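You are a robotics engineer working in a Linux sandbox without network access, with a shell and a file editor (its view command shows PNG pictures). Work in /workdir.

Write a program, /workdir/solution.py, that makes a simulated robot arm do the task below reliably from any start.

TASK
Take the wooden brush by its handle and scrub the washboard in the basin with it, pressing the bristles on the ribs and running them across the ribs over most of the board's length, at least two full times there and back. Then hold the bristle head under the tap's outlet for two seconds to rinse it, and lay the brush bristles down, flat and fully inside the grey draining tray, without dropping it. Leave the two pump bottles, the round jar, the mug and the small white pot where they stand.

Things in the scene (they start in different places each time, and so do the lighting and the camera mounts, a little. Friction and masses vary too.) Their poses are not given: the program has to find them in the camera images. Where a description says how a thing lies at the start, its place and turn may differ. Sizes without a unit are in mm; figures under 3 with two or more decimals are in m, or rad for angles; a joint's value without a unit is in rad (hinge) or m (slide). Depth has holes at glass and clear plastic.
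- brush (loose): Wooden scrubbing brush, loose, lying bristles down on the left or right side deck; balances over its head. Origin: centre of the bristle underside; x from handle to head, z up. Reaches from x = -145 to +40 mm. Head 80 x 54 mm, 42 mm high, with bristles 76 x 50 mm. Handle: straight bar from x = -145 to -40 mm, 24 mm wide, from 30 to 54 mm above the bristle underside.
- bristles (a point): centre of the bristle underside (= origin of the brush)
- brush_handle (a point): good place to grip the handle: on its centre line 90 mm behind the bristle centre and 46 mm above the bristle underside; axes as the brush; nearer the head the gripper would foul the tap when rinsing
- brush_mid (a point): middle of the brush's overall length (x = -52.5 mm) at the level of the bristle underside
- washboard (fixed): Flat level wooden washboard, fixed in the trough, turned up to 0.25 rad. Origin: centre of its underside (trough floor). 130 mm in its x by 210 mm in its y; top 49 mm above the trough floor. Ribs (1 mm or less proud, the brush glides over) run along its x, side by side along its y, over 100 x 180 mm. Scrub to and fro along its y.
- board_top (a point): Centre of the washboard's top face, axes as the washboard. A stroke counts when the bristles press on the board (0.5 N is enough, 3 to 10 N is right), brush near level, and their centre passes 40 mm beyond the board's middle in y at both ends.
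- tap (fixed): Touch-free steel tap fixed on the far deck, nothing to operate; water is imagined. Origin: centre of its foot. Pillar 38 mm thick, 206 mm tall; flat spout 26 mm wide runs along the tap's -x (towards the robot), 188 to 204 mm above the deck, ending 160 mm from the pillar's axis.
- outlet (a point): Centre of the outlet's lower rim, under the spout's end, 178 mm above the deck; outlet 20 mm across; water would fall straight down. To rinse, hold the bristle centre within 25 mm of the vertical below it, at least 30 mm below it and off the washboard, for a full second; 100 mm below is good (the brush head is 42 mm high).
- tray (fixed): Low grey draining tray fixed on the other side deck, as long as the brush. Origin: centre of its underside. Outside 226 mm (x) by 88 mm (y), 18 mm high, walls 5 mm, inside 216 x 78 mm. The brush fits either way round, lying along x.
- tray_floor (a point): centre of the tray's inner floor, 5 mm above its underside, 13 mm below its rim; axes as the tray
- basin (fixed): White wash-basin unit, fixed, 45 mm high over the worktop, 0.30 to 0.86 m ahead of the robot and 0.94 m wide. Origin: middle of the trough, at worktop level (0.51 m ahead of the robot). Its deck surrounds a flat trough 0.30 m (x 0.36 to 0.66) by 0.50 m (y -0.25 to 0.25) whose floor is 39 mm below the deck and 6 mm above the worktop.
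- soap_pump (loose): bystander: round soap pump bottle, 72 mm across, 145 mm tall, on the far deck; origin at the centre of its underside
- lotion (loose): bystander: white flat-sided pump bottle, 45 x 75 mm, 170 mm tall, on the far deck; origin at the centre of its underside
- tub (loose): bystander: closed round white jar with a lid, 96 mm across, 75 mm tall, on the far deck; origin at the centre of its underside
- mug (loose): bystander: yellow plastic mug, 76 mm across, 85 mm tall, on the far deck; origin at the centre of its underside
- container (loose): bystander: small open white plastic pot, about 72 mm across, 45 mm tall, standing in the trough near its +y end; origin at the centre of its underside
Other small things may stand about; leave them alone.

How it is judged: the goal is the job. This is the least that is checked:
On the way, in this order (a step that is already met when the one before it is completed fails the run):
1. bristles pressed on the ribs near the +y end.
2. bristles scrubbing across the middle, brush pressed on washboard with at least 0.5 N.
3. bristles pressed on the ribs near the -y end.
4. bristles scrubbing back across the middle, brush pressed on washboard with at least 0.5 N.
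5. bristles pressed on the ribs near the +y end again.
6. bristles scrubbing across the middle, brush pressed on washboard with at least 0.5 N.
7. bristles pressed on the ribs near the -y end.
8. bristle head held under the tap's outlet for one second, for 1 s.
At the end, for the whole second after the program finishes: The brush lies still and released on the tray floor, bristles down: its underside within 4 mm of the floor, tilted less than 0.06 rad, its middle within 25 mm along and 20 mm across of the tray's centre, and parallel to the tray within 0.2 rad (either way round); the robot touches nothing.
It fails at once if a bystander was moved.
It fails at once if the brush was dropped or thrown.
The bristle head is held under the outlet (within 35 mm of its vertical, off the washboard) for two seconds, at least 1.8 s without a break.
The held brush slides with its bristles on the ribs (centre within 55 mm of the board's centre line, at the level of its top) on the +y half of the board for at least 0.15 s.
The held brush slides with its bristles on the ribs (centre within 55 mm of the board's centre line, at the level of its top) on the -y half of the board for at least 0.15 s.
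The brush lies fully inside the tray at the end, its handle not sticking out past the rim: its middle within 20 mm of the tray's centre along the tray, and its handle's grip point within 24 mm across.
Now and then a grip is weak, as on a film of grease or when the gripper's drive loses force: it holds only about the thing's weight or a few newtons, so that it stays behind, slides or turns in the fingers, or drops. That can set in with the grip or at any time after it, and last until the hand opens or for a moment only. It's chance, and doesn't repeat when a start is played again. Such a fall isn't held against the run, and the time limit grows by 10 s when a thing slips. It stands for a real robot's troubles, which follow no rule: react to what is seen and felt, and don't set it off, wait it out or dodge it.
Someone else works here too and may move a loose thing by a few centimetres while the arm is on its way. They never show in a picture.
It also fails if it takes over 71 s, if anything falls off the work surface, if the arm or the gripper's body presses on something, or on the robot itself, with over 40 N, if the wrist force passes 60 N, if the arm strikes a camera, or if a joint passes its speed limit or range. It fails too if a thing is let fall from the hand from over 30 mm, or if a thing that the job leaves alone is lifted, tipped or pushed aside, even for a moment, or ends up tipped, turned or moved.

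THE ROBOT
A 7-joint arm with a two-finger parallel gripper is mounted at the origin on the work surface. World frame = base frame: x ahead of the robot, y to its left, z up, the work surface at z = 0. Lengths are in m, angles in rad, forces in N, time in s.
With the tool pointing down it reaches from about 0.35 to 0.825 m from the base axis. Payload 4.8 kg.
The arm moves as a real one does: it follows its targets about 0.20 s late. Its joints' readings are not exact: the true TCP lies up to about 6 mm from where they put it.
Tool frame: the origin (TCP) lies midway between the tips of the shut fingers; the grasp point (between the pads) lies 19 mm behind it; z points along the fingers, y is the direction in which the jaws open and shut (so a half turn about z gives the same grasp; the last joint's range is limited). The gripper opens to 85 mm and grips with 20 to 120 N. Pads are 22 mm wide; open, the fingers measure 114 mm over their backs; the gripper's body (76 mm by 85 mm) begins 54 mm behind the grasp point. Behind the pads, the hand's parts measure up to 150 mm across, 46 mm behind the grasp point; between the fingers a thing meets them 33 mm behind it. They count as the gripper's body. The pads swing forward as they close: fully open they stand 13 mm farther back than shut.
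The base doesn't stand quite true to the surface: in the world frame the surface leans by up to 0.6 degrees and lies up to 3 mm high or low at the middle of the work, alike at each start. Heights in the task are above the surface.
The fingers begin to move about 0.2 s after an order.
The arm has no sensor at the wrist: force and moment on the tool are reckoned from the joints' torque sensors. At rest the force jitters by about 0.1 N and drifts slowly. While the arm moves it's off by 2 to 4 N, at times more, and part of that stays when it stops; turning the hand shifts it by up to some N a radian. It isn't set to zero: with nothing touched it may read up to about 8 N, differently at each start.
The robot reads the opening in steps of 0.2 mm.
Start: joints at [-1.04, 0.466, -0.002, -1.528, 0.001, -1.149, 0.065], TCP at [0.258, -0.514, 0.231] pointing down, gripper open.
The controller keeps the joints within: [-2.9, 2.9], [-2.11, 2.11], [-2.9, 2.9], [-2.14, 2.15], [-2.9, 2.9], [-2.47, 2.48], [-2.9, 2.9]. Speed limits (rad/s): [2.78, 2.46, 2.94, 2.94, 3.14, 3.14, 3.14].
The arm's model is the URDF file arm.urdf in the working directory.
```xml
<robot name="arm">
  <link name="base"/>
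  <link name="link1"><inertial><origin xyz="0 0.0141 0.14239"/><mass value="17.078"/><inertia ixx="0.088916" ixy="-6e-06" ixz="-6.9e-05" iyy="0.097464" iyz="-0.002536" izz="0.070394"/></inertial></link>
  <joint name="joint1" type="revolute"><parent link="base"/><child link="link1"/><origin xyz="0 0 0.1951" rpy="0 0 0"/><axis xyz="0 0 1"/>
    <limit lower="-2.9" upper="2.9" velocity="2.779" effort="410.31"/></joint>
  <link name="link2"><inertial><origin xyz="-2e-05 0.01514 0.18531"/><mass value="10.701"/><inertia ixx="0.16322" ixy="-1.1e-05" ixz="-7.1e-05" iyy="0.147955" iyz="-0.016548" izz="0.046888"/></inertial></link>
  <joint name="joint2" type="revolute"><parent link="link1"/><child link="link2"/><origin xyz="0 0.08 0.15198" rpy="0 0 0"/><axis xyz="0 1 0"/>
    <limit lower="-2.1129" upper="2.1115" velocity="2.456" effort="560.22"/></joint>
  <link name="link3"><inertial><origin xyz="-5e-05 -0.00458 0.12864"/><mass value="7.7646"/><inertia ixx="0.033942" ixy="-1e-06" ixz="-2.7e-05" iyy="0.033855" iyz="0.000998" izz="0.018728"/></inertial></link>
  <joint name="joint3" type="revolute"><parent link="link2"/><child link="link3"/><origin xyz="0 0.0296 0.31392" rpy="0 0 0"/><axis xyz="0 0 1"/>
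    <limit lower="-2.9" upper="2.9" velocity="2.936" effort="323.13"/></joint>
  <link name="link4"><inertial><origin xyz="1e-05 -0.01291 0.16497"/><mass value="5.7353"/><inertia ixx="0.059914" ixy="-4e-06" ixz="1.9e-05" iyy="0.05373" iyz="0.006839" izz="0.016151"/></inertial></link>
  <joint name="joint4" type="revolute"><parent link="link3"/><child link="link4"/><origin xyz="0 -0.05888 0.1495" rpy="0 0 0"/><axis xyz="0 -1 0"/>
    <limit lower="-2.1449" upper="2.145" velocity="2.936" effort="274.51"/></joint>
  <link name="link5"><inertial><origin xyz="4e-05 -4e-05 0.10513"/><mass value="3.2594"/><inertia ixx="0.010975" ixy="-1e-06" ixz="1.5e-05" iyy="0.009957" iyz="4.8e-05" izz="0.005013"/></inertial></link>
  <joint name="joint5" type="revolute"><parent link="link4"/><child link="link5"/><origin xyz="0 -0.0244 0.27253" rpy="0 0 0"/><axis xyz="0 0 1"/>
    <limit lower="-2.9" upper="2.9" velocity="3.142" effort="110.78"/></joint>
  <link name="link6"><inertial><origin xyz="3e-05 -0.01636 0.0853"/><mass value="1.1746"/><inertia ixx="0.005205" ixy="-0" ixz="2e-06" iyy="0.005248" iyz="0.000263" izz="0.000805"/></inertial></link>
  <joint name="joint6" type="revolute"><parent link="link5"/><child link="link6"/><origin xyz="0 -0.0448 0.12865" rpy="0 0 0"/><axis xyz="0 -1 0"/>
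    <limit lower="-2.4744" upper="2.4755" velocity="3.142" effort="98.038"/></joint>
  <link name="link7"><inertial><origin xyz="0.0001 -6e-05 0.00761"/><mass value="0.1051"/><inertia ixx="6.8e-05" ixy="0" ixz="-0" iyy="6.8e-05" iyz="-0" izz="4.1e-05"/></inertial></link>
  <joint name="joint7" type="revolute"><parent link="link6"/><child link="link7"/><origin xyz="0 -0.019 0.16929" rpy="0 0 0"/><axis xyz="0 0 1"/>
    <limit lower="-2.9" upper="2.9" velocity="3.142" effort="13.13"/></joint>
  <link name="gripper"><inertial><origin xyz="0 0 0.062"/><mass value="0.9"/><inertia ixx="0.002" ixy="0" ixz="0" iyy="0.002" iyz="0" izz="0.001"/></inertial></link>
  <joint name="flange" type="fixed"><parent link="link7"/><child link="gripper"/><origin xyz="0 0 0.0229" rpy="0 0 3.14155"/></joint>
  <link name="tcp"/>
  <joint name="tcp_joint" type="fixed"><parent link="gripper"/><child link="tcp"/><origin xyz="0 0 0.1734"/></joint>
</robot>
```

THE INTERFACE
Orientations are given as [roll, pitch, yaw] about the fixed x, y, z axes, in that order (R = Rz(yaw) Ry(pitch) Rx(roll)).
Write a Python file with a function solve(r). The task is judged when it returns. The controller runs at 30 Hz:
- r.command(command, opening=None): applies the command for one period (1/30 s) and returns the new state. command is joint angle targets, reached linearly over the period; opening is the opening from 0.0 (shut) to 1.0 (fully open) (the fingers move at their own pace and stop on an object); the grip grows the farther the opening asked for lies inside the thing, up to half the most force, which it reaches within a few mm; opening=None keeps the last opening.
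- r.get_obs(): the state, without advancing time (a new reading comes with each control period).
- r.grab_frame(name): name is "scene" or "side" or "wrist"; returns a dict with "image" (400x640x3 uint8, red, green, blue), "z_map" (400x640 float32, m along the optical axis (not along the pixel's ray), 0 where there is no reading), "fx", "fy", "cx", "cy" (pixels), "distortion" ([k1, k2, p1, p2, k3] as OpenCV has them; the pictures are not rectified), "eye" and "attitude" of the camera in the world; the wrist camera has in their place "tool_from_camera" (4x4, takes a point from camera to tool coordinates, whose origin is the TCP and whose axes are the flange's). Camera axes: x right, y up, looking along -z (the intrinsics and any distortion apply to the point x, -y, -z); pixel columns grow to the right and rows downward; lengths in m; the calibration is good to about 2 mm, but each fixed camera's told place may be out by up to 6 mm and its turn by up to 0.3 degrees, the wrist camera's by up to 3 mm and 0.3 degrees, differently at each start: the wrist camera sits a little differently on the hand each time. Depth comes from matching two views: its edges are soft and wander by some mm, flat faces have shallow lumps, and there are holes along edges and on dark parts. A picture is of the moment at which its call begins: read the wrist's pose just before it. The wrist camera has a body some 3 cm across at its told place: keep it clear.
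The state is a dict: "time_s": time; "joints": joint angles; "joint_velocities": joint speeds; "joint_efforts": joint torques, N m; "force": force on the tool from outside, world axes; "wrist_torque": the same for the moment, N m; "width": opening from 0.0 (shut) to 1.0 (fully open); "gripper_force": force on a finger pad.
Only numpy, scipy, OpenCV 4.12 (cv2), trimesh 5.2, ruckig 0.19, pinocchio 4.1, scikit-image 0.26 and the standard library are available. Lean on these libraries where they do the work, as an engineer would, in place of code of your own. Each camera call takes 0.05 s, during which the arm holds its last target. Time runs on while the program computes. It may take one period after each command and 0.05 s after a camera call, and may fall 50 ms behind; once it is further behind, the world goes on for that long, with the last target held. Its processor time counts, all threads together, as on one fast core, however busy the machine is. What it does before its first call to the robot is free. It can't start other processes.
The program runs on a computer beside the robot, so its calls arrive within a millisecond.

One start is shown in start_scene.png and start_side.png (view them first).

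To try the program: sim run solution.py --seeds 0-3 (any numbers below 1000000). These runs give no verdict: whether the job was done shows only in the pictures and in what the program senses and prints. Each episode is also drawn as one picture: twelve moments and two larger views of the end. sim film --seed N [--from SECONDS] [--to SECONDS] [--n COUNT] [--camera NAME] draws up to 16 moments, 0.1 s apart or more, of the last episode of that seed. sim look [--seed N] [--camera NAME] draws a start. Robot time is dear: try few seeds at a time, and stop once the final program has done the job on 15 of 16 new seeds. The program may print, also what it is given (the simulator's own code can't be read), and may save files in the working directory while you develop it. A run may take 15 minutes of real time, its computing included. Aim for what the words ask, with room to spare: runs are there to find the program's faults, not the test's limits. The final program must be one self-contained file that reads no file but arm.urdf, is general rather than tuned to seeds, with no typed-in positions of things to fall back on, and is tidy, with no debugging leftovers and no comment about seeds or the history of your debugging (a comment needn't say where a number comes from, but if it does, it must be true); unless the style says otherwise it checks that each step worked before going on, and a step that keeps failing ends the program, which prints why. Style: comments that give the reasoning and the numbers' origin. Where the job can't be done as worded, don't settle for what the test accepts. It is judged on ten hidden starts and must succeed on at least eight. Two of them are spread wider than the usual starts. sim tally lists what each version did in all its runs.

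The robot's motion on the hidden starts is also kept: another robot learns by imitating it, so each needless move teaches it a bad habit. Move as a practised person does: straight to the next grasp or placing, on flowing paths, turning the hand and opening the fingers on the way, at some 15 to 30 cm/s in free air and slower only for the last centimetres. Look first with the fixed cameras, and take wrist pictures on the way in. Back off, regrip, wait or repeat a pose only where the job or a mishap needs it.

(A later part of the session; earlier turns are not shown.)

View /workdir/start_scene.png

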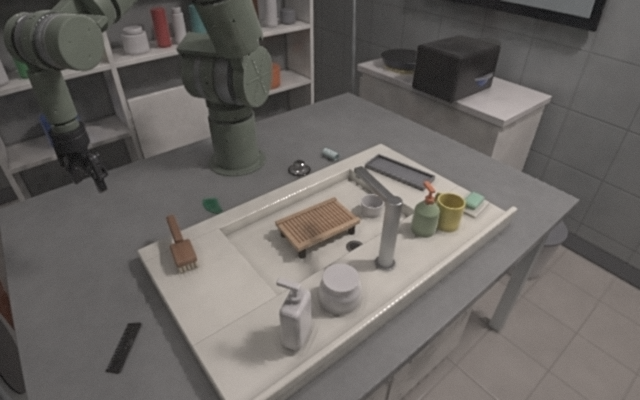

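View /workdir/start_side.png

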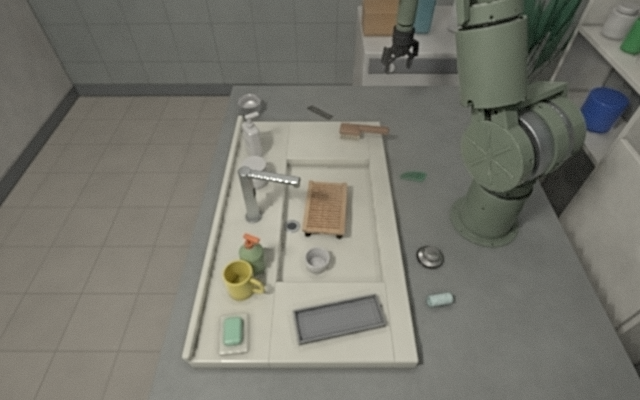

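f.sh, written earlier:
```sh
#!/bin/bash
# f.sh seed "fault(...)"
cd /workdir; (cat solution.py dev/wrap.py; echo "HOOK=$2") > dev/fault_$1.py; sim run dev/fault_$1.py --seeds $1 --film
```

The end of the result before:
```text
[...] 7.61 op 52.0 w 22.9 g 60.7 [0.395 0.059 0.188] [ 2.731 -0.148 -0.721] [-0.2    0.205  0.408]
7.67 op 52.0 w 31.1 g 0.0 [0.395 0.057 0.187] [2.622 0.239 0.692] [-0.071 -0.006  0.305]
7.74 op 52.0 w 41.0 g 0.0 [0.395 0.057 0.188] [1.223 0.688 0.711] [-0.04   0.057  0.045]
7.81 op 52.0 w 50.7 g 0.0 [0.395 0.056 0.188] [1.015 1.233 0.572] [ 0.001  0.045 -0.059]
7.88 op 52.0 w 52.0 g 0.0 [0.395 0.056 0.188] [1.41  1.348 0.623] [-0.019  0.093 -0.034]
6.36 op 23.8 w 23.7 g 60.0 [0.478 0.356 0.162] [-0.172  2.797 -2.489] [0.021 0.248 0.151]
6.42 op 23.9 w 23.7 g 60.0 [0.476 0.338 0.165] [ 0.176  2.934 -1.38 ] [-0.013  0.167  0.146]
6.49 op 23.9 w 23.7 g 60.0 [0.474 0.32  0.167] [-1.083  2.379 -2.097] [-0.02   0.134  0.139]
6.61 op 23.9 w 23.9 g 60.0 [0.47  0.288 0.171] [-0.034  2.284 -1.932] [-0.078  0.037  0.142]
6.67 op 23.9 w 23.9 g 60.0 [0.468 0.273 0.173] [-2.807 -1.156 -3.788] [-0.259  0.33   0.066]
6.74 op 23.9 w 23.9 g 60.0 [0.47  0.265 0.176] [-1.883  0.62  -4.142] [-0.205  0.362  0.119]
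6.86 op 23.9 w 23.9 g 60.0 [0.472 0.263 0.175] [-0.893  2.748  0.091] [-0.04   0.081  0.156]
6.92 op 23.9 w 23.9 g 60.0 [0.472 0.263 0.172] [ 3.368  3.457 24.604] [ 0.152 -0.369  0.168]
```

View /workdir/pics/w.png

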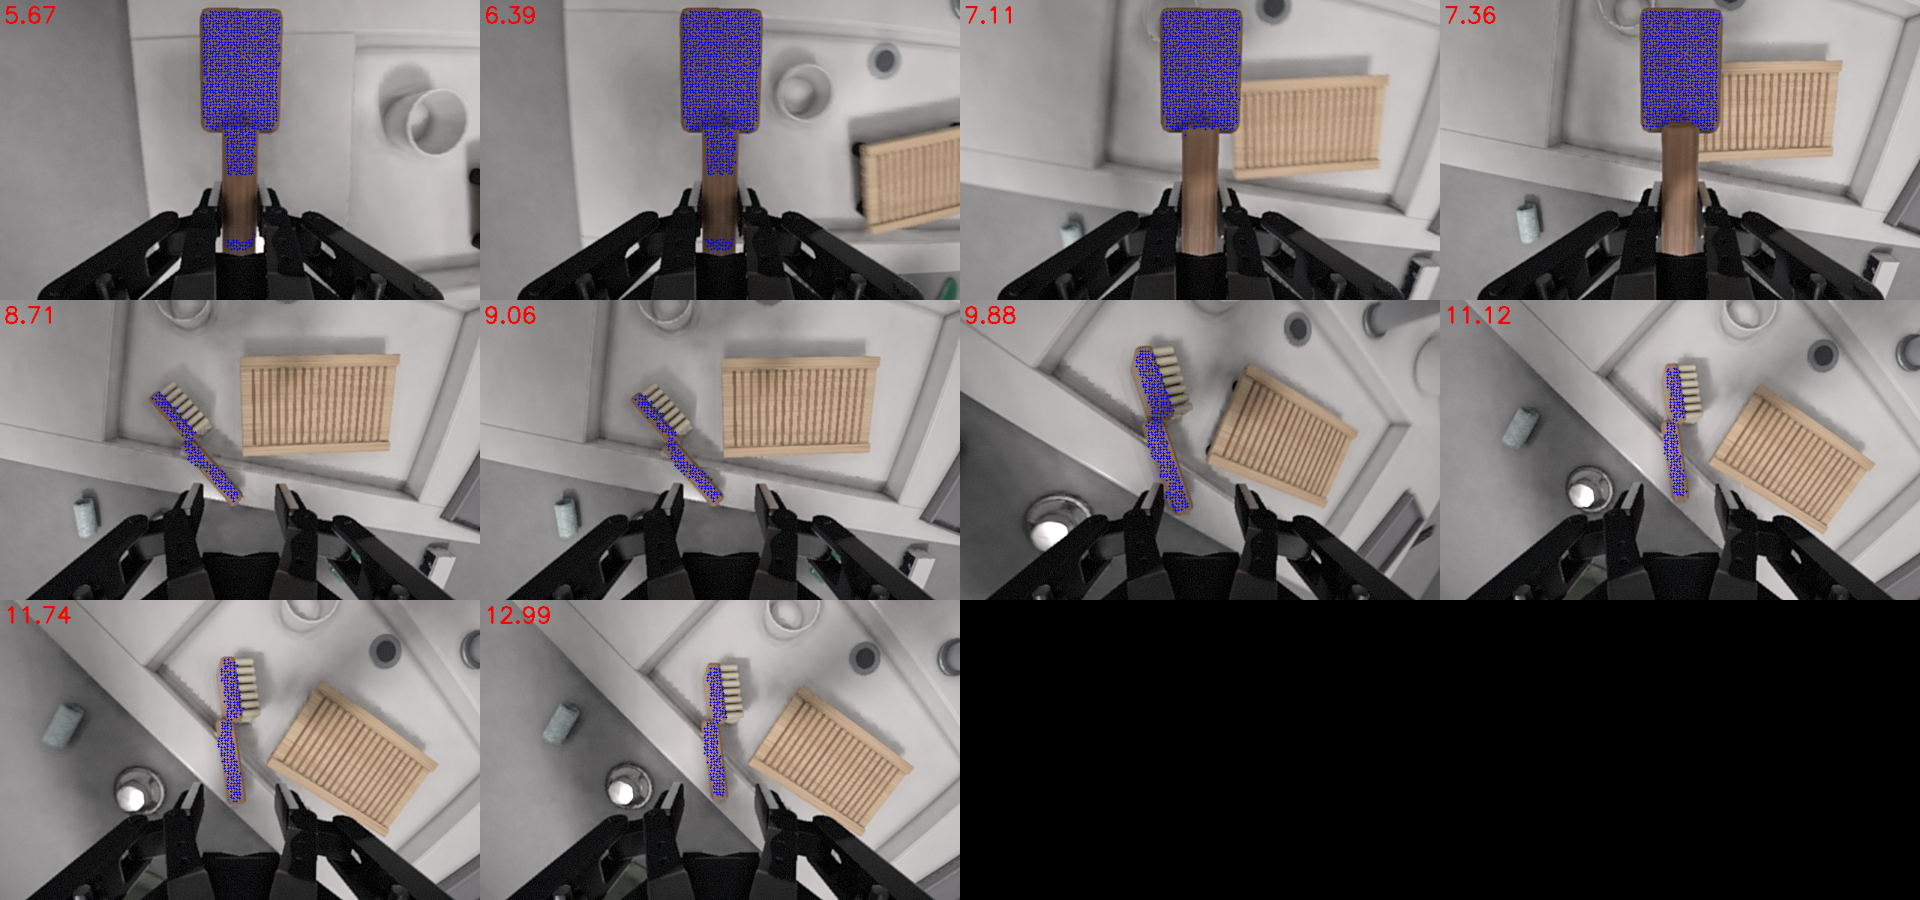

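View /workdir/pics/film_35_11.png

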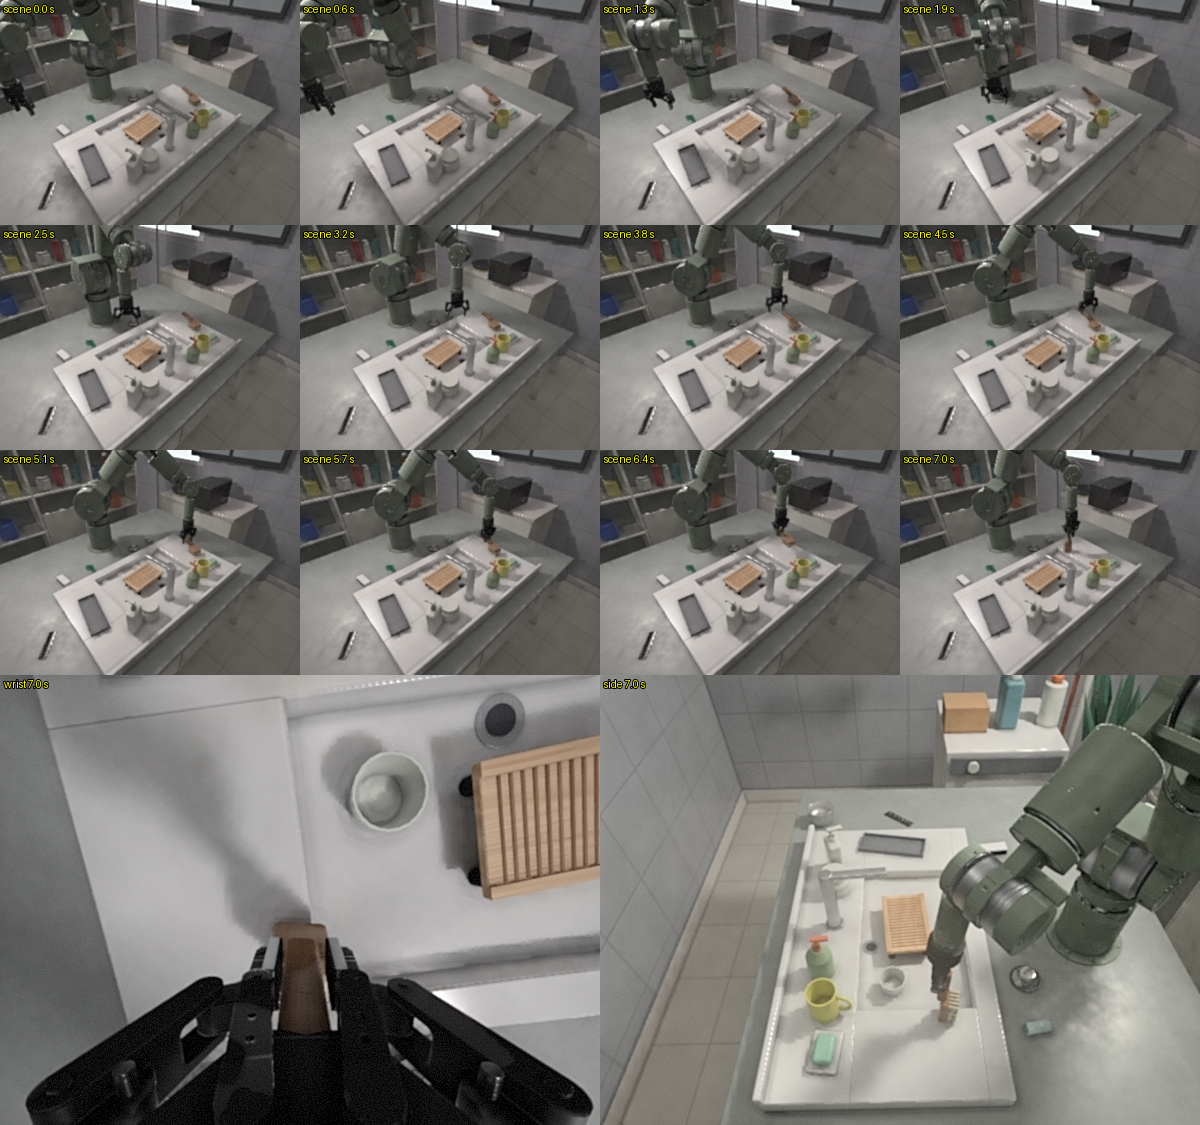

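```bash
cd /workdir; PYTHONPATH=dev python - <<'E'
from ed import Ed
with Ed() as e:
    e.between("    def loose_wood","    def brush_in_fixed_views",'''    def loose_wood(self, points):
        """Wood points less those of the board; the wood of a brush standing on it is higher."""
        local = apply(inv(self.board), points)
        return points[(box_distance(local[:, :2], BOARD_SIZE / 2) > 0.014) | (local[:, 2] > 0.014)]

''')
    e.rep('''        wood = wood[(abs(wood[:, 1]) < 0.04) & (np.linalg.norm(wood, axis=1) < 0.17)]
''','''        # Under the tap the steel outlet mirrors the wood, 45 mm above the pads.
        wood = wood[(abs(wood[:, 1]) < 0.04) & (wood[:, 2] < 0.03)
                    & (np.linalg.norm(wood, axis=1) < 0.17)]
''')
    e.rep("(0, 0.35, 0.7, -0.3, 1.1)]","(0, 0.4, 0.8, 1.3)]")
    e.rep('''        wood = largest_cluster(wood[brush_distance(apply(inv(expected), wood)) < reach])
''','''        near = brush_distance(apply(inv(expected), wood)) < reach
        wood = largest_cluster(wood[near & (wood[:, 2] < DECK_Z + OUTLET_H - 0.03)])
''')
    e.between("        for lean, self.scrub_x in zip","    def on_board",'''        options = []
        for share in np.linspace(0, 1, 13):
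            lean, self.scrub_x = 0.12 + share * (MAX_LEAN - 0.12), -0.004 - share * 0.012
            grip = pose(BRUSH_GRIP, (0, -lean, 0))
            brushes = ([self.on_board(y, 0.0) for y in np.linspace(-1, 1, 7) * STROKE_END]
                       + [self.on_board(STROKE_END, height) for height in (0.03, 0.06, 0.09)])
            crowded = self.crowding(np.array(brushes) @ grip, HAND_BALLS, [self.spout]).max()
            options.append((crowded + 0.005 * share, self.scrub_x, grip))
        _, self.scrub_x, self.grip = min(options, key=lambda option: option[0])

''')
    e.rep('''            intrusion = np.maximum(self.crowding(hands, balls, [self.spout, self.bystanders]),
                                   least_radius - np.hypot(*places[:, :2].T))
''','''            wrists = hands[:, :2, 3] + WRIST_ABOVE_PADS * hands[:, :2, 2]
            intrusion = np.max([self.crowding(hands, balls, [self.spout, self.bystanders]),
                                least_radius - np.hypot(*places[:, :2].T),
                                3 * (LEAST_WRIST_RADIUS - np.hypot(*wrists.T))], axis=0)
''')
    e.rep("# ---- Choices ----",'''# ---- From the URDF ----
SHOULDER_Z, WRIST_ABOVE_PADS, FLANGE_ABOVE_PADS = 0.347, 0.347, 0.154
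FOLDED_REACH = 0.435                # shoulder to wrist, with the elbow near its stop at 2.1 rad
LEAST_WRIST_RADIUS = 0.30           # about the least that swivelling the elbow allows

# ---- Choices ----''')
    e.rep("GRASP_BEHIND_TCP, FLANGE_BEHIND_TCP = 0.019, 0.1734","GRASP_BEHIND_TCP = 0.019")
    e.rep("FLANGE_BEHIND_TCP - GRASP_BEHIND_TCP","FLANGE_ABOVE_PADS")
    e.between("    From the URDF: shoulder","    for_elbow,",'''    By the URDF, turning joint 3 back lets the wrist come 0.10 to 0.13 m per radian nearer the
    base, and a hand leaning back 0.5 rad would be in line with an unswivelled forearm.
    """
    wrist = apply(hand, [0, 0, WRIST_ABOVE_PADS]) - [0, 0, SHOULDER_Z]
    nearest = np.sqrt(max(FOLDED_REACH ** 2 - wrist[2] ** 2, 0)) + 0.012
''')
    e.rep("-1.4, 0.0)","-1.3, 0.0)")
    e.rep('''        arm.run(0.25)
        self.check_hold()
        arm.run()
''','''        arm.run_for(0.3)                        # a last look while there is still time to stop
        self.check_hold()
        arm.run()
''')
    e.between("    def recover(self)","    def search(self)",'''    def recover(self):
        """Get back to a well held brush, or to a known lying one; true if that ends the job."""
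        arm = self.arm
        arm.watch_grip = False
        arm.halt()
        arm.run_for(LAG)
        if self.held is not None and arm.has_handle():
            self.look_at_slipped()
            if arm.grips_firmly() and self.sits_well(self.held):
                arm.watch_grip = True
                return False
            self.put_down()
            self.release()
            if np.linalg.norm((self.brush - self.in_tray())[:2, 3]) > 0.03:
                # The open hand is still around the handle and can take it again from here.
                arm.run_for(LAG)
                brush = self.brush_in_wrist_view(arm.look(), self.brush, 0.07)
                if brush is not None:
                    self.brush = brush
                    return False
        elif self.held is not None:
            self.release()
        self.search()
        return self.rinsed and self.lies_in_tray(arm.look())

    def look_at_slipped(self):
        """A brush that is felt but not seen hangs straight down, hidden by the fingers."""
        held = self.see_held(self.arm.look())
        self.held = pose((0, 0, 0), (0, 1.35, 0)) @ inv(self.grip) if held is None else held

    def put_down(self):
        """Stand a brush that has turned in the fingers on the nearest flat place."""
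        arm = self.arm
        here = pose(arm.hand[:3, 3], (0, 0, rpy_of(arm.hand)[2])) @ pose(-BRUSH_GRIP)   # if level
        x, y = (inv(self.board) @ here)[:2, 3]
        on_board = self.board @ pose((np.clip(x, -0.025, self.scrub_x),
                                      np.clip(y, -STROKE_END, STROKE_END), 0))
        spot = min([on_board, self.home] + [self.in_tray()] * self.rinsed,
                   key=lambda T: np.linalg.norm((T - here)[:2, 3]))

        def hand_with(angle):
            """The hand, upright as ever, when the brush stands at an angle on its lowest edge."""
            edge = BRUSH_TOE if angle > 0 else -BRUSH_TOE
            return pose(apply(pitched(spot, angle, edge), inv(self.held)[:3, 3]),
                        rpy_of(spot @ self.grip))

        if np.linalg.norm((spot - here)[:2, 3]) > 0.03 or self.droop(self.held) > 0.8:
            # High enough for a head that swings right down on the way: its toe is 136 mm away.
            above = hand_with(self.droop(self.held))
            above[2, 3] = spot[2, 3] + 0.155
            if above[2, 3] > arm.hand[2, 3]:
                arm.path.add(raised(arm.hand, above[2, 3] - arm.hand[2, 3]), NEAR_SPEED)
            self.travel(above, NEAR_SPEED)
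            arm.run()
            if not arm.has_handle():
                return
            self.look_at_slipped()

        droop, zero, level = self.droop(self.held), np.mean(arm.wrenches, axis=0)[2], 0.0
        if droop > 0.8:
            # Standing on end it has no give, so its height must be felt, not only seen.
            arm.path.add(raised(hand_with(droop), 0.008), 0.05, ramp=0.25)
            arm.run()
            zero = np.mean(arm.wrenches, axis=0)[2]
            for _ in range(round(0.016 / 0.008 / DT)):              # 16 mm at 8 mm/s
                if arm.wrench[2] - zero < 2.0:
                    arm.step((0, 0, -0.008 * DT))
            arm.halt()
            level = arm.path.goal[2] - hand_with(droop)[2, 3]
        # Swing the handle down about the lowest edge until the brush is flat, easing off a load.
        for angle in np.linspace(droop, min(droop, 0), 1 + int(max(droop, 0) / 0.2 + 0.9)):
            arm.path.add(raised(hand_with(angle), level * (angle > 0.3)), 0.09, ramp=0.25)
        while arm.path.remaining > 0:
            force = arm.wrench[2] - zero
            arm.step((0, 0, PRESS_GAIN * DT * max(force - 8, 0)), force)
            if force > 18 or not arm.has_handle():
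                arm.halt()
        self.held = inv(hand_with(min(droop, 0))) @ spot

''')
E
OMP_NUM_THREADS=1 python dev/t9.py; OMP_NUM_THREADS=1 python dev/t6.py | grep held
dev/f.sh 10 "fault('lay',0.5,4,True)" & dev/f.sh 11 "fault('scrub',0.0,1.5,True)" & dev/f.sh 26 "None" & wait
```

```text
i lean q3 q4 |q6| |q7| speed clear board outlet brush
[[  0.     -0.48   -1.215  -2.115   0.247   0.306   0.205   0.013   0.44   -0.13    0.541  -0.176   0.38   -0.44 ]
 [ 19.95   -0.301  -0.988  -2.112   0.473   0.556   0.247   0.018   0.449  -0.119   0.548  -0.13    0.402  -0.426]
 [199.5    -0.12   -0.339  -2.063   0.602   1.105   0.347   0.039   0.52   -0.047   0.597  -0.004   0.523   0.291]
 [379.05   -0.12   -0.002  -2.018   0.705   1.611   0.5     0.041   0.579   0.022   0.639   0.131   0.627   0.425]
 [399.     -0.12   -0.002  -1.907   0.853   2.279   0.555   0.042   0.59    0.03    0.647   0.168   0.638   0.438]]
data/run_15229809.pkl held mean [-0.0892  0.0013  0.0457 -0.1035] std [0.0005 0.0009 0.0001 0.0116] ms 10 16
data/run_15232915.pkl held mean [-0.0904  0.0021  0.0464 -0.1035] std [0.0004 0.0013 0.0001 0.0091] ms 10 18
data/run_15563497.pkl held mean [-0.0889  0.0029  0.0465 -0.1018] std [0.0005 0.0013 0.0001 0.011 ] ms 11 17
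data/run_15566305.pkl held mean [-0.0894  0.002   0.0448 -0.1024] std [0.0005 0.0011 0.0001 0.0105] ms 10 16
data/run_15655683.pkl held mean [-0.0897  0.0015  0.0462 -0.1059] std [0.0015 0.0012 0.0005 0.0493] ms 9 14
data/run_15890284.pkl held mean [-0.0903  0.0024  0.046  -0.2744] std [0.0009 0.0011 0.0004 0.2881] ms 12 28
data/run_15901084.pkl held mean [-0.0911  0.0018  0.0456 -0.1099] std [0.0005 0.0011 0.0001 0.011 ] ms 10 14
data/run_15907092.pkl held mean [-0.0904  0.0016  0.0472 -0.1185] std [0.001  0.0011 0.0023 0.0063] ms 8 17
data/run_16036677.pkl held mean [-0.0894 -0.0001  0.0451 -0.1064] std [0.0005 0.001  0.0001 0.0096] ms 11 16
data/run_16051631.pkl held mean [-0.0907  0.0007  0.048  -0.085 ] std [0.0012 0.0015 0.01   0.0364] ms 10 24
data/run_16056516.pkl held mean [-0.0895  0.0034  0.0445 -0.1186] std [0. 0. 0. 0.] ms 3 15
data/run_16058126.pkl held mean [-0.0918  0.0021  0.0453 -0.2042] std [0.0069 0.0011 0.0019 0.2142] ms 9 26
data/run_16140407.pkl held mean [-0.0905 -0.0003  0.0456 -0.1062] std [0.0004 0.0009 0.0001 0.01  ] ms 11 13
data/run_16145500.pkl held mean [-0.0913  0.0018  0.045  -0.096 ] std [0.0004 0.0012 0.0001 0.0141] ms 11 15
data/run_16146206.pkl held mean [-0.0903  0.0018  0.0449 -0.0968] std [0.0004 0.0014 0.0001 0.0153] ms 11 21
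data/run_16146364.pkl held mean [-0.0902  0.0014  0.0437 -0.0927] std [0.0004 0.001  0.0001 0.0155] ms 11 17
data/run_16148812.pkl held mean [-0.0902  0.0014  0.0465 -0.0971] std [0.0004 0.0007 0.0001 0.0146] ms 11 16
data/run_16169038.pkl held mean [-0.0887  0.0001  0.0458 -0.1076] std [0.0005 0.001  0.0001 0.0076] ms 10 15
data/run_16172749.pkl held mean [-0.0898 -0.0004  0.0457 -0.0978] std [0.0004 0.0009 0.0001 0.0156] ms 10 16
data/run_16241068.pkl held mean [-0.0956  0.0035  0.0322 -0.6416] std [0.0101 0.0005 0.0188 0.5894] ms 17 41
data/run_16250338.pkl held mean [-0.0897 -0.0006  0.0453 -0.1032] std [0.0004 0.0009 0.0001 0.0131] ms 10 14
data/run_16254236.pkl held mean [-0.0889  0.0012  0.0454 -0.1269] std [0.0003 0.0004 0.0001 0.0013] ms 5 13
seed 11: stopped at 6.90 s: the arm or the gripper's body pressed on something with over 40 N (gripper body on brush_c2) (6.9 s, 0.19 s of it while the program computed)
  peaks (forces smoothed over 0.04 s; joint_speed as a share of its limit): {'wrist_N': 16.43, 'joint_speed': 0.25}
  printed:
    5.3 FAULT
    6.5 s: the brush slipped in the fingers
    ^
                                        self.opening)
                                        ^^^^^^^^^^^^^
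      File "/workdir/dev/fault_11.py", line 1156, in command
        o=s.r.command(q,opening);s.true=o;s.tg.append(o['gripper_force']);o=s.fake(o);s.log.append((np.array(q),opening,o));return o
    Over: ended
    
    fixed brush [0.5822 0.3855 0.0464] -0.28 tray [ 0.574  -0.366   0.0488] -0.18 board [ 0.532  -0.024   0.0552] outlet [ 0.5849 -0.0439]
    brush [0.5753 0.388  0.0462] [ 0.      0.     -0.2912] lean -0.12
    5.8:-0.131 6.5:-0.320 6.7:-1.516
    /workdir/data/run_16385322.pkl
seed 11 drawn, picture: /workdir/pics/film_40_11.png
1 run
seed 26: ran (23.09 s, 0.17 s of it while the program computed)
  peaks (forces smoothed over 0.04 s; joint_speed as a share of its limit): {'wrist_N': 8.01, 'joint_speed': 0.3}
  printed:
    DONE 21.7
    fixed brush [0.6192 0.3644 0.0475] -0.06 tray [ 0.448  -0.358   0.0491] -0.16 board [ 0.472  -0.04    0.0553] outlet [ 0.5605 -0.052 ]
    brush [0.6184 0.3707 0.048 ] [ 0.      0.     -0.0594] lean -0.12
    board z 0.0587
    release: brush in tray frame [ 0.0013 -0.0005 -0.0008]
    tray [ 0.4442 -0.3633  0.0515] -0.16  final [ 0.004   0.003  -0.0003] [ 0.      0.     -0.0029] True
    5.7:-0.128 6.4:-0.126 7.1:-0.127 14.2:-0.095 15.3:-0.093 15.6:-0.095 16.0:-0.095 16.3:-0.093 16.7:-0.093 17.0:-0.094 17.4:-0.093 18.3:-0.093 18.7:-0.091
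    /workdir/data/run_16403217.pkl
    felt while stroking: pct [2.1 3.2 7.1 9.2 9.6] in 3-10: 0.96 strokes 3.9
seed 26 drawn, picture: /workdir/pics/film_39_26.png
1 run
seed 10: ran (36.68 s, 0.29 s of it while the program computed)
  peaks (forces smoothed over 0.04 s; joint_speed as a share of its limit): {'wrist_N': 22.42, 'joint_speed': 0.31}
  printed:
    5.6 s: the grip gave way
    8.6 s: the grip gave way
    23.6 FAULT
    24.8 s: the brush slipped in the fingers
    DONE 35.3
    fixed brush [0.4947 0.4054 0.0512] 0.14 tray [ 0.586 -0.318  0.051] 0.19 board [ 0.522  -0.008   0.0586] outlet [0.5837 0.0818]
    brush [0.4985 0.3999 0.0463] [ 0.     -0.      0.0829] lean -0.12
    release: brush in tray frame [0.0003 0.7293 0.0024]
    brush [0.5025 0.4005 0.0461] [ 0.     -0.      0.1229] lean -0.12
    release: brush in tray frame [-0.0009  0.7261 -0.0044]
    brush [0.4998 0.3992 0.0463] [ 0.     -0.      0.0855] lean -0.12
    board z 0.0542
    release: brush in tray frame [ 0.076  -0.0011  0.0794]
    brush [ 0.5915 -0.3192  0.0474] [ 0.     -0.      0.1172] lean -0.12
    release: brush in tray frame [ 0.0007 -0.0012  0.001 ]
    tray [ 0.582  -0.3242  0.0472] 0.18  final [ 0.0045  0.0017 -0.0003] [ 0.     -0.      0.0104] True
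    5.8:-0.274 8.8:-0.125 11.7:-0.126 12.8:-0.127 19.9:-0.102 20.9:-0.103 21.3:-0.104 21.6:-0.104 22.0:-0.100 22.3:-0.102 22.7:-0.102 23.0:-0.103 23.7:-0.106 24.4:-0.127 24.8:-1.234 25.0:-1.232 26.1:-1.232 31.8:-0.128 31.9:-0.127 32.2:-0.126
    /workdir/data/run_16421178.pkl
    felt while stroking: pct [ 3.8  4.2  7.4  9.5 10.5] in 3-10: 0.96 strokes 3.9
seed 10 drawn, picture: /workdir/pics/film_38_10.png
1 run
```

```bash
cd /workdir; wc -l solution.py; sed -n 1,520p solution.py
```

```bash
cd /workdir; sed -n 520,1100p solution.py
```

```bash
cd /workdir; cat dev/wrap.py; cat dev/f.sh; sim tally | tail -40
```

```text
1144 solution.py
"""Scrub the washboard with the brush, rinse the brush under the tap and lay it in the tray.

The fixed cameras find everything to about a centimetre. The wrist camera refines the brush, the
board's height and the tray on the way to them, which also cancels the arm's own pose error, and
it watches how the brush sits in the fingers. A brush that slips is put down and taken afresh.

Units are m, rad, N and s; poses are 4x4 matrices. "h" is a height above the basin's deck.
The hand's frame has its origin between the pads, z up the arm and x towards the wrist camera.
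"""
import copy
from collections import deque
from itertools import chain, product

import cv2
import numpy as np
import pinocchio as pin
from scipy.optimize import least_squares
from scipy.spatial import cKDTree
from scipy.spatial.transform import Rotation

cv2.setNumThreads(1)                # the time of all threads counts against the program

# ---- From the task description ----
DT = 1 / 30
LAG = 0.2                           # the arm and the fingers follow their orders this late
FULL_OPENING = 0.085
GRASP_BEHIND_TCP = 0.019
DECK_Z = 0.045
BASIN_X, BASIN_HALF_Y = (0.30, 0.86), 0.47
TROUGH_X, TROUGH_HALF_Y = (0.36, 0.66), 0.25
TROUGH_FLOOR_H = -0.039
BOARD_SIZE, BOARD_TOP_H = np.array([0.130, 0.210]), TROUGH_FLOOR_H + 0.049
TRAY_SIZE, TRAY_WALL, TRAY_RIM_H, TRAY_FLOOR_H = np.array([0.226, 0.088]), 0.005, 0.018, 0.005
SPOUT_LENGTH, SPOUT_WIDTH, SPOUT_H, PILLAR_RADIUS = 0.160, 0.026, (0.188, 0.204), 0.019
OUTLET_REACH, OUTLET_H = SPOUT_LENGTH - 0.010, 0.178        # 20 mm across, under the spout's end
BRUSH_MID = np.array([-0.0525, 0.0, 0.0])
BRUSH_TOE = np.array([0.038, 0.0, 0.0])                     # front edge of the bristles
BRUSH_GRIP = np.array([-0.090, 0.0, 0.045])
HANDLE_WIDTH = 0.024
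# The brush seen from above, as boxes (centre, half size). The handle's box is drawn down to the
# bristles' level, so that a fit cannot mistake its unseen underside for its top.
BRUSH_BOXES = [(np.array([0.0, 0.0, 0.021]), np.array([0.040, 0.027, 0.021])),
               (np.array([-0.0925, 0.0, 0.027]), np.array([0.0525, 0.012, 0.027]))]
# Balls (x, y, z, radius) around the camera, finger links, gripper body and wrist, in the hand's
# frame, and around the brush's head, in its own.
HAND_BALLS = np.array([[0.071, 0, 0.124, 0.022], [0, 0.045, 0.046, 0.03], [0, -0.045, 0.046, 0.03],
                       [0, 0, 0.08, 0.045], [0, 0, 0.13, 0.045], [0, 0, 0.19, 0.05]])
HEAD_BALLS = np.array([[0.018, 0, 0.021, 0.036], [-0.018, 0, 0.021, 0.036]])

# ---- From the URDF ----
SHOULDER_Z, WRIST_ABOVE_PADS, FLANGE_ABOVE_PADS = 0.347, 0.347, 0.154
FOLDED_REACH = 0.435                # shoulder to wrist, with the elbow near its stop at 2.1 rad
LEAST_WRIST_RADIUS = 0.30           # about the least that swivelling the elbow allows

# ---- Choices ----
CELL = 0.002                        # of the top-down maps; about one pixel of the fixed cameras
TRAVEL_SPEED, NEAR_SPEED, TURN_SPEED = 0.28, 0.19, 1.0
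RAMP = 0.4                          # time to gain or lose speed, and to round a corner
RINSE_H = OUTLET_H - 0.09           # of the bristles; the camera then passes well over the spout
# The bristles' height on arriving over the board or the tray. A brush that swings down in the
# fingers hangs 90 mm lower, and must not be dragged sideways into the trough's edge or the rim.
CARRY_H = 0.118
RINSE_TIME = 2.3                    # the two seconds asked, and time for the arm to come to rest
MAX_LEAN = 0.48                     # of the hand towards the base; more folds the arm too tightly
TAP_ROOM, BYSTANDER_ROOM = 0.02, 0.04       # more for things that someone may shift
# Measured: with the bristles' rear edge down the contact gives 23 N per mm, too stiff for an arm
# that tracks to 1 or 2 mm. On their front edge the brush springs in the pads at 3.5 N per mm and
# yields at about 8 N. So the brush is held a little toe down, as a hand would hold it.
TOE_DOWN = 0.065
# The pads cap the force, so the hand only sinks when it is light and rises when it is too heavy.
# Servoing to one value would keep reversing the shoulder, and hunt across its 3 mm of stiction.
PRESS_BAND = (7.0, 10.0)
PRESS_GAIN = 0.001                  # m/s per N; at 3.5 N per mm that is 3.5 rad/s, below 1 / LAG
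STROKE_END, STROKE_TIME = 0.067, 1.15       # the 50 mm bristles then sweep all 180 mm of ribs
# The places along the board's y at which the bristles must be felt pressing, in this order: two
# times there and back. An end counts from 40 mm; 8 mm more cover the error of the board's place.
END_ZONE, MIDDLE_ZONE = 0.048, 0.015
MARKS = [1, 0, -1, 0] * 2 + [1]
BUMP_FORCE = 28.0                   # well over the reading's error, well under the 40 N allowed
NARROW = 0.052                      # an opening that frees the handle and needs little room
MAX_MISHAPS = 6                     # more would not fit in the time allowed


class Failure(Exception):
    """The job cannot go on; the message says why."""


class Mishap(Exception):
    """A step went wrong in a way that a fresh look and a fresh grip may mend."""


# ----------------------------------------- Geometry -----------------------------------------

def pose(xyz, rpy=(0.0, 0.0, 0.0)):
    return pin.SE3(pin.rpy.rpyToMatrix(*map(float, rpy)), np.array(xyz, float)).homogeneous


def rpy_of(T):
    return pin.rpy.matrixToRpy(T[:3, :3])


def inv(T):
    return np.linalg.inv(T)


def apply(T, points):
    return np.asarray(points) @ T[:3, :3].T + T[:3, 3]


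def raised(T, dz):
    return pose((0, 0, dz)) @ T


def pitched(T, angle, about):
    """T turned head down about a point of its own."""
    return T @ pose(about, (0, angle, 0)) @ pose(-about)


def tilt(T):
    return np.arccos(np.clip(T[2, 2], -1, 1))


def box_distance(points, half):
    """Signed distance to a box about the origin, in any number of dimensions."""
    d = np.abs(points) - half
    return np.linalg.norm(np.maximum(d, 0), axis=-1) + np.minimum(d.max(axis=-1), 0)


def brush_distance(points):
    """Signed distance from points in the brush's frame to its wood, edges rounded by 4 mm."""
    return np.minimum(*(box_distance(points - centre, half - 0.004)
                        for centre, half in BRUSH_BOXES)) - 0.004


HAND_TO_TOOL = pose((0, 0, -GRASP_BEHIND_TCP), (np.pi, 0, 0))


# ------------------------------------------ Seeing ------------------------------------------

class View:
    """One colour and depth picture, placed in the world. A wrist picture needs the hand's pose."""

    def __init__(self, frame, hand=None):
        camera = (pose(frame["eye"], frame["attitude"]) if hand is None
                  else hand @ HAND_TO_TOOL @ frame["tool_from_camera"])
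        self.hand = hand
        self.camera = camera @ np.diag([1.0, -1.0, -1.0, 1.0])      # to OpenCV's camera axes
        self.K = np.array([[frame["fx"], 0, frame["cx"]], [0, frame["fy"], frame["cy"]], [0, 0, 1]])
        self.distortion = np.asarray(frame["distortion"], float)
        self.rgb, self.depth = frame["image"], frame["z_map"]
        self.deck = None                                            # plane z = deck . (x, y, 1)
        # The room is mostly white and grey, so its near-neutral pixels show the light's tint.
        tints = self.chroma(self.rgb[::10, ::10]).reshape(-1, 2)
        neutral = tints[(abs(tints) < 0.15).all(1)]
        self.tint = np.median(neutral, axis=0) if len(neutral) else np.zeros(2)

    @staticmethod
    def chroma(rgb):
        """log(R/G) and log(G/B), which do not depend on how bright the light is."""
        return -np.diff(np.log(rgb.astype(np.float32) + 4), axis=-1)

    def is_wood(self, rgb):
        """Measured log(R/G): deck about 0, wood 0.12 to 0.4. The yellow mug lacks blue far more."""
        red, yellow = np.moveaxis(self.chroma(rgb) - self.tint, -1, 0)
        return (red > 0.08) & (yellow < 1.7 * red) & (yellow > -0.05) & (rgb[..., 0] > 28)

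    def points(self, step, wood_only=False):
        """World points of every step-th pixel, less those smeared across a depth edge."""
        depth = np.ascontiguousarray(self.depth[::step, ::step])
        square = np.ones((3, 3), np.uint8)
        spread = cv2.dilate(depth, square) - cv2.erode(np.where(depth > 0, depth, 9.0), square)
        # Six pixel widths of depth over two pixels would be a face seen at over 70 degrees.
        keep = (depth > 0) & (spread < 0.004 + 6 * step * depth / self.K[0, 0])
        if wood_only:
            keep &= self.is_wood(self.rgb[::step, ::step])
        rows, cols = np.nonzero(keep)
        if not len(rows):
            return np.zeros((0, 3))
        pixels = step * np.stack([cols, rows], -1).astype(np.float32)
        rays = cv2.undistortPoints(pixels[:, None], self.K, self.distortion)[:, 0]
        points = apply(self.camera, np.c_[rays, np.ones(len(rays))] * depth[keep][:, None])
        if self.hand is None:
            return points
        # Leave out the fingers and the gripper's body: they mirror the wood's colour.
        x, _, z = apply(inv(self.hand), points).T
        return points[(abs(x) > np.where(z > 0.025, 0.05, 0.022)) | (z < -0.024)]

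    def height(self, points):
        return points[:, 2] - points[:, :2] @ self.deck[:2] - self.deck[2]

    def fit_deck(self):
        """A fixed camera's told pose is some mm out, so its heights count from its own deck."""
        x, y, z = self.points(3).T
        on_deck = ((x > BASIN_X[0]) & (x < BASIN_X[1]) & (abs(y) < BASIN_HALF_Y)
                   & ((x > TROUGH_X[1]) | (abs(y) > TROUGH_HALF_Y)) & (abs(z - DECK_Z) < 0.025))
        if on_deck.sum() < 100:
            raise Mishap("the basin's deck is not in view")
        A, z = np.c_[x, y, np.ones(len(x))][on_deck], z[on_deck]
        self.deck = np.array([0.0, 0.0, np.median(z)])
        for band in (0.010, 0.006, 0.004, 0.004):                   # the depth's lumps are 2 mm rms
            near = abs(z - A @ self.deck) < band
            self.deck = np.linalg.lstsq(A[near], z[near], rcond=None)[0]

    def slice(self, area, h):
        """The picture projected on the level h over area = (x0, x1, y0, y1); columns run along x.

        Returns the colours and how far above that level the seen surface lies (nan: no reading).
        """
        x0, x1, y0, y1 = area
        size = (round((x1 - x0) / CELL) + 1, round((y1 - y0) / CELL) + 1)
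        grid = np.array([[CELL, 0, x0], [0, CELL, y0], [0, 0, 1.0]])
        world = np.vstack([grid[:2], (self.deck + [0, 0, h]) @ grid, grid[2]])
        H = (inv(self.camera) @ world)[:3]                          # cell -> camera coordinates
        u, v = cv2.initUndistortRectifyMap(self.K, self.distortion, inv(H), np.eye(3), size,
                                           cv2.CV_32FC1)
        seen = cv2.remap(self.depth, u, v, cv2.INTER_NEAREST)
        level = H[2, 0] * np.arange(size[0]) + H[2, 1] * np.arange(size[1])[:, None] + H[2, 2]
        above = (1 - seen / level) * (self.height(self.camera[None, :3, 3])[0] - h)
        return cv2.remap(self.rgb, u, v, cv2.INTER_LINEAR), np.where(seen > 0, above, np.nan)


def match(name, evidence, area, weight, radius, max_yaw):
    """The (x, y, yaw) at which a template best fits a top-down map of evidence from -1 to 1.

    weight(points) gives the template in the thing's own frame; it is zero beyond radius.
    """
    n = round(radius / CELL)
    cells = CELL * np.stack(np.meshgrid(np.arange(-n, n + 1), np.arange(-n, n + 1)), -1)
    template = weight(cells).astype(np.float32)
    evidence = evidence.astype(np.float32)

    def fit(yaw):
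        turn = cv2.getRotationMatrix2D((n, n), -np.degrees(yaw), 1.0)
        scores = cv2.filter2D(evidence, -1, cv2.warpAffine(template, turn, template.shape),
                              borderType=cv2.BORDER_CONSTANT)
        _, score, _, (col, row) = cv2.minMaxLoc(scores)
        return score, area[0] + CELL * col, area[2] + CELL * row, yaw

    best = max(map(fit, np.arange(-max_yaw, max_yaw + 0.01, 0.1)))
    for step in (0.05, 0.025, 0.012):
        best = max(best, fit(best[3] - step), fit(best[3] + step))
    if best[0] < 0.12 * np.abs(template).sum():                     # true fits score 0.3 to 0.9
        raise Mishap(f"the {name} was not found")
    return best[1:]


def rectangle(size, inside, band):
    """Template of a rectangle: the band inside its edge counts for it, the one outside against."""
    def weight(cells):
        d = box_distance(cells, size / 2)
        return np.where(d < -band, inside, np.clip(-d / CELL, -1, 1) * (d < band))
    return weight, np.hypot(*size) / 2 + band


def find_board(views):
    area = (*TROUGH_X, -TROUGH_HALF_Y, TROUGH_HALF_Y)
    evidence = 0.0
    for view in views:
        # 5 mm under the top, so that the board's sides widen its outline evenly.
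        rgb, above = view.slice(area, BOARD_TOP_H - 0.005)
        evidence += np.where(above > 0.03, 0.0, np.where(view.is_wood(rgb), 1.0, -1.0)) / len(views)
    return match("washboard", evidence, area, *rectangle(BOARD_SIZE, 0.3, 0.012), 0.4)


def find_tray(views, side):
    """The tray is darker than the white deck. Glare can whiten its floor but not its walls."""
    area = (BASIN_X[0] - 0.04, BASIN_X[1] - 0.04,
            *sorted([side * (TROUGH_HALF_Y - 0.04), side * (BASIN_HALF_Y + 0.04)]))
    wider_than_tray = np.ones((round(1.4 * TRAY_SIZE[1] / CELL),) * 2, np.uint8)
    evidence = 0.0
    for view in views:
        # Only the tray's footprint looks dark both at the level of its foot and of its rim.
        levels = []
        for h in (0.0, TRAY_RIM_H):
            rgb, above = view.slice(area, h)
            hidden, off_deck = ~rgb.any(-1) | (above + h > 0.032), above + h < -0.015
            shade = np.log(cv2.cvtColor(rgb, cv2.COLOR_RGB2GRAY).astype(np.float32) + 4)
            deck = cv2.morphologyEx(np.where(hidden, 0, shade), cv2.MORPH_CLOSE, wider_than_tray)
            dark = np.clip((deck - shade - 0.25) / 0.15, -1, 1)     # its floor reads about 0.4
            levels.append(np.where(hidden, 0.0, np.where(off_deck, -1.0, dark)))
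        evidence += np.minimum(*levels) / len(views)
    return match("tray", evidence, area, *rectangle(TRAY_SIZE, 0.15, 0.008), 0.8)


def find_tap(views):
    """The spout and the pillar's cap are the only things 0.2 m above the deck."""
    area = (TROUGH_X[0] + 0.08, BASIN_X[1], -TROUGH_HALF_Y - 0.08, TROUGH_HALF_Y + 0.08)
    evidence = 0.0
    for view in views:
        above = view.slice(area, SPOUT_H[1] - 0.006)[1]
        evidence += np.where(abs(above) < 0.025, 1.0, np.where(above < 0, -1.0, 0.0)) / len(views)
    axis = (SPOUT_LENGTH - PILLAR_RADIUS) / 2                       # from the outline's middle

    def weight(cells):
        spout = box_distance(cells - [axis - SPOUT_LENGTH / 2, 0],
                             np.array([SPOUT_LENGTH, SPOUT_WIDTH]) / 2)
        d = np.minimum(spout, np.linalg.norm(cells - [axis, 0], axis=-1) - PILLAR_RADIUS)
        return np.clip(-d / 0.006, -1, 1) * (d < 0.014)

    x, y, yaw = match("tap", evidence, area, weight, 0.11, 0.7)
    return x + axis * np.cos(yaw), y + axis * np.sin(yaw), yaw


def refine_tray(view, tray):
    """The tray floor's pose from its rim, which wrist depth shows sharply; None if hidden."""
    points = apply(inv(tray), view.points(2))
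    inside = box_distance(points[:, :2], TRAY_SIZE / 2)
    floor = points[(inside < -0.018) & (abs(points[:, 2]) < 0.016)]
    if len(floor) < 150:
        return None
    # The level that counts is where the bristles will stand: the floor's far half, if seen.
    level = np.median(floor[floor[:, 0] >= np.median(floor[:, 0]), 2])
    rim_height = TRAY_RIM_H - TRAY_FLOOR_H
    rim = points[(abs(inside) < 0.025) & (abs(points[:, 2] - level - rim_height) < 0.005)]
    if len(rim) < 80:
        return None
    rim = rim[::len(rim) // 400 + 1]

    def residuals(v):
        local = apply(inv(pose((v[0], v[1], 0), (0, 0, 10 * v[2]))), rim)[:, :2]
        # The faint pull to the earlier pose settles the length if neither end is in view.
        return np.r_[box_distance(local, (TRAY_SIZE - TRAY_WALL) / 2), 0.2 * v]

    fit = least_squares(residuals, np.zeros(3), loss="soft_l1", f_scale=0.002, x_scale=0.01,
                        ftol=1e-3, max_nfev=20)
    if np.mean(abs(fit.fun) < 0.005) < 0.7:
        return None
    return tray @ pose((*fit.x[:2], level), (0, 0, 10 * fit.x[2]))


def fit_brush(points, guesses, free, noise):
    """Fit the brush to wood points, moving it along the free ones of its own x y z roll pitch yaw.

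    The guesses are tried until one fits nearly all points. Returns None if none fits well.
    """
    if len(points) < 60:
        return None
    points = points[::len(points) // 300 + 1]

    def shift(values):
        six = np.zeros(6)
        six[free] = values
        # Turns are about the middle of the wood, and scaled to what they move a point 0.1 m away.
        centre = BRUSH_MID + [0, 0, 0.04]
        return pose(centre + six[:3], 10 * six[3:]) @ pose(-centre)

    def residuals(values, local):
        local = apply(inv(shift(values)), local)
        # Flat tops could slide a little within the outline; a weak pull centres them sideways.
        return np.r_[brush_distance(local), 0.1 * local[:, 1], 0.1 * values]

    def shows_both_parts(local):
        """Part of the brush alone, or the side of a fallen one, would fit in many places."""
        head, handle = local[local[:, 0] > -0.04], local[local[:, 0] < -0.045]
        return len(head) > 20 and len(handle) > 8 and np.ptp(head[:, 1]) > 0.034

    best, best_share = None, 0.75
    for guess in guesses:
        fit = least_squares(residuals, np.zeros(len(free)), args=(apply(inv(guess), points),),
                            loss="soft_l1", f_scale=noise, x_scale=0.01, ftol=1e-4, max_nfev=20)
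        brush, fitting = guess @ shift(fit.x), abs(fit.fun[:len(points)]) < 2 * noise
        if fitting.mean() > best_share and shows_both_parts(apply(inv(brush), points[fitting])):
            best, best_share = brush, fitting.mean()
        if best_share > 0.93:
            break
    return best


def largest_cluster(points):
    """The largest group of points that hang together, seen from above, over gaps of up to 2 cm."""
    if not len(points):
        return points
    cells = ((points[:, :2] - points[:, :2].min(0)) / 0.008).astype(int)
    grid = np.zeros(cells.max(0) + 1, np.uint8)
    grid[tuple(cells.T)] = 1
    labels = cv2.connectedComponents(cv2.dilate(grid, np.ones((2, 2), np.uint8)))[1][tuple(cells.T)]
    return points[labels == np.bincount(labels).argmax()]


def brush_guesses(points):
    """Upright brush poses along the points' long axis, head away from the robot first."""
    centre = points.mean(0)
    axis = np.linalg.eigh(np.cov(points.T))[1][:, -1]
    centre += axis * np.percentile((points - centre) @ axis, [1, 99]).mean()
    for x, y, z in (axis * np.sign(axis[0]), -axis * np.sign(axis[0])):
        # The handle's top is 12 mm above the head's, which tilts the points' axis by 0.1 rad.
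        pitch = -np.arcsin(z) - 0.1
        yield (pose(centre, (0, pitch * (abs(pitch) > 0.1), np.arctan2(y, x)))
               @ pose(-BRUSH_MID - [0, 0, 0.044]))


# ------------------------------------------ Moving ------------------------------------------

class Path:
    """The hand's motion as a sum of straight legs in (x, y, z, roll, pitch, yaw, elbow swivel).

    Each leg gains speed while the one before it loses speed, which rounds the corners, and a
    correction is one more leg laid over those under way.
    """

    def __init__(self, start):
        self.start, self.legs, self.now = np.array(start), [], 0.0

    @property
    def goal(self):
        return self.start + sum(change for *_, change in self.legs)

    @property
    def remaining(self):
        return max([0.0] + [begin + span + ramp - self.now for begin, span, ramp, _ in self.legs])

    def at(self, t):
        def covered(t, ramp):       # distance after t when the speed rises smoothly to 1 over ramp
            u = np.clip(t / ramp, 0, 1)
            return ramp * (u ** 3 - u ** 4 / 2) + np.maximum(t - ramp, 0)

        place = self.start + np.zeros(np.shape(t) + (7,))
        for begin, span, ramp, change in self.legs:
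            done = (covered(t - begin, ramp) - covered(t - begin - span, ramp)) / span
            place += np.multiply.outer(done, change)
        return place

    def add(self, hand, speed, ramp=RAMP, at_once=False, swivel=0.0):
        """Add a leg that ends at a hand pose: after the last leg, or at once as a correction."""
        self.start = self.start + sum(leg[3] for leg in self.legs if sum(leg[:3]) <= self.now)
        self.legs = [leg for leg in self.legs if sum(leg[:3]) > self.now]
        old = self.goal
        change = np.r_[hand[:3, 3], rpy_of(hand), min(old[6], swivel, swivel_needed(hand))] - old
        span = max(np.linalg.norm(change[:3]) / speed, abs(change[3:]).max() / TURN_SPEED, ramp)
        begin = max([self.now] + [leg[0] + leg[1] for leg in self.legs if not at_once])
        self.legs.append((begin, span, ramp, change))


def swivel_needed(hand):
    """Joint 3's angle that keeps the elbow in its range and the wrist from going straight.

    By the URDF, turning joint 3 back lets the wrist come 0.10 to 0.13 m per radian nearer the
    base, and a hand leaning back 0.5 rad would be in line with an unswivelled forearm.
    """
    wrist = apply(hand, [0, 0, WRIST_ABOVE_PADS]) - [0, 0, SHOULDER_Z]
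    nearest = np.sqrt(max(FOLDED_REACH ** 2 - wrist[2] ** 2, 0)) + 0.012
    for_elbow, for_wrist = (np.hypot(*wrist[:2]) - nearest) / 0.10, 2.5 * (rpy_of(hand)[1] + 0.2)
    return np.clip(min(for_elbow, for_wrist), -1.3, 0.0)


class ServoLead:
    """Offsets to the joint targets that make up for the friction and inertia in the drives.

    A joint that reverses sticks until it is about 0.01 rad behind, which moves the bristles up or
    down by 3 mm. The figures are fitted to logged torques of joints 2, 4, 5 and 6, which set the
    height. The drives' own integrator takes over in 0.16 s, but only while the arm is slow and
    lightly loaded, so it is modelled here and the offset shrinks as it does.
    """
    JOINTS = [1, 3, 4, 5]
    STIFFNESS = np.array([8000, 3900, 1600, 1400])          # N m / rad
    FRICTION = np.array([31.5, 22.4, 7.5, 5.5])             # N m
    DRAG = np.array([39, 27, 4.5, 3.3])                     # N m s / rad
    INERTIA = np.array([60, 11, 1.6, 0.7])                  # kg m^2
    INTEGRAL_TIME, SLOW, LIGHT = 0.16, 0.3, 6.5             # s, rad/s, N

    def __init__(self):
        self.speed, self.direction, self.integral = np.zeros((3, 4))

    def offsets(self, move, load):
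        """move: the change of the joint targets in this period; load: the force on the tool."""
        speed = move[self.JOINTS] / DT
        # A reversal counts in full after a milliradian, so that noise does not flip it.
        self.direction = np.clip(self.direction + move[self.JOINTS] / 0.001, -1, 1)
        torque = (self.FRICTION * self.direction + self.DRAG * speed
                  + self.INERTIA * (speed - self.speed) / DT - self.integral)
        torque = np.clip(torque, -0.025 * self.STIFFNESS, 0.025 * self.STIFFNESS)   # sudden stops
        self.speed = speed
        if abs(move).max() < self.SLOW * DT and load < self.LIGHT:
            self.integral = self.integral + torque * DT / self.INTEGRAL_TIME
        offsets = np.zeros(7)
        offsets[self.JOINTS] = torque / self.STIFFNESS
        return offsets


class Arm:
    """Follows a Path by inverse kinematics, and stops on a bump or on losing its hold."""

    def __init__(self, robot):
        self.robot = robot
        self.model = pin.buildModelFromUrdf("arm.urdf")
        self.data = self.model.createData()
        self.tcp = self.model.getFrameId("tcp")
        self.state = robot.get_obs()
        self.target = np.array(self.state["joints"])
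        self.rest_force = np.array(self.state["force"])
        self.wrenches = deque([self.wrench], maxlen=10)             # the latest readings
        self.lead = ServoLead()
        self.opening = 1.0
        self.watch_grip = False
        hand = self.hand
        self.path = Path(np.r_[hand[:3, 3], rpy_of(hand), self.target[2]])

    def tool_at(self, joints):
        pin.framesForwardKinematics(self.model, self.data, np.asarray(joints))
        return self.data.oMf[self.tcp].copy()

    @property
    def hand(self):
        return self.tool_at(self.state["joints"]).homogeneous @ inv(HAND_TO_TOOL)

    @property
    def width(self):
        return self.state["width"] * FULL_OPENING

    def has_handle(self):
        return abs(self.width - HANDLE_WIDTH) < 0.006

    def grips_firmly(self):
        return self.has_handle() and self.state["gripper_force"] > 30       # 60 N when sound

    @property
    def wrench(self):
        return np.r_[self.state["force"], self.state["wrist_torque"]]

    def scale(self, point):
```

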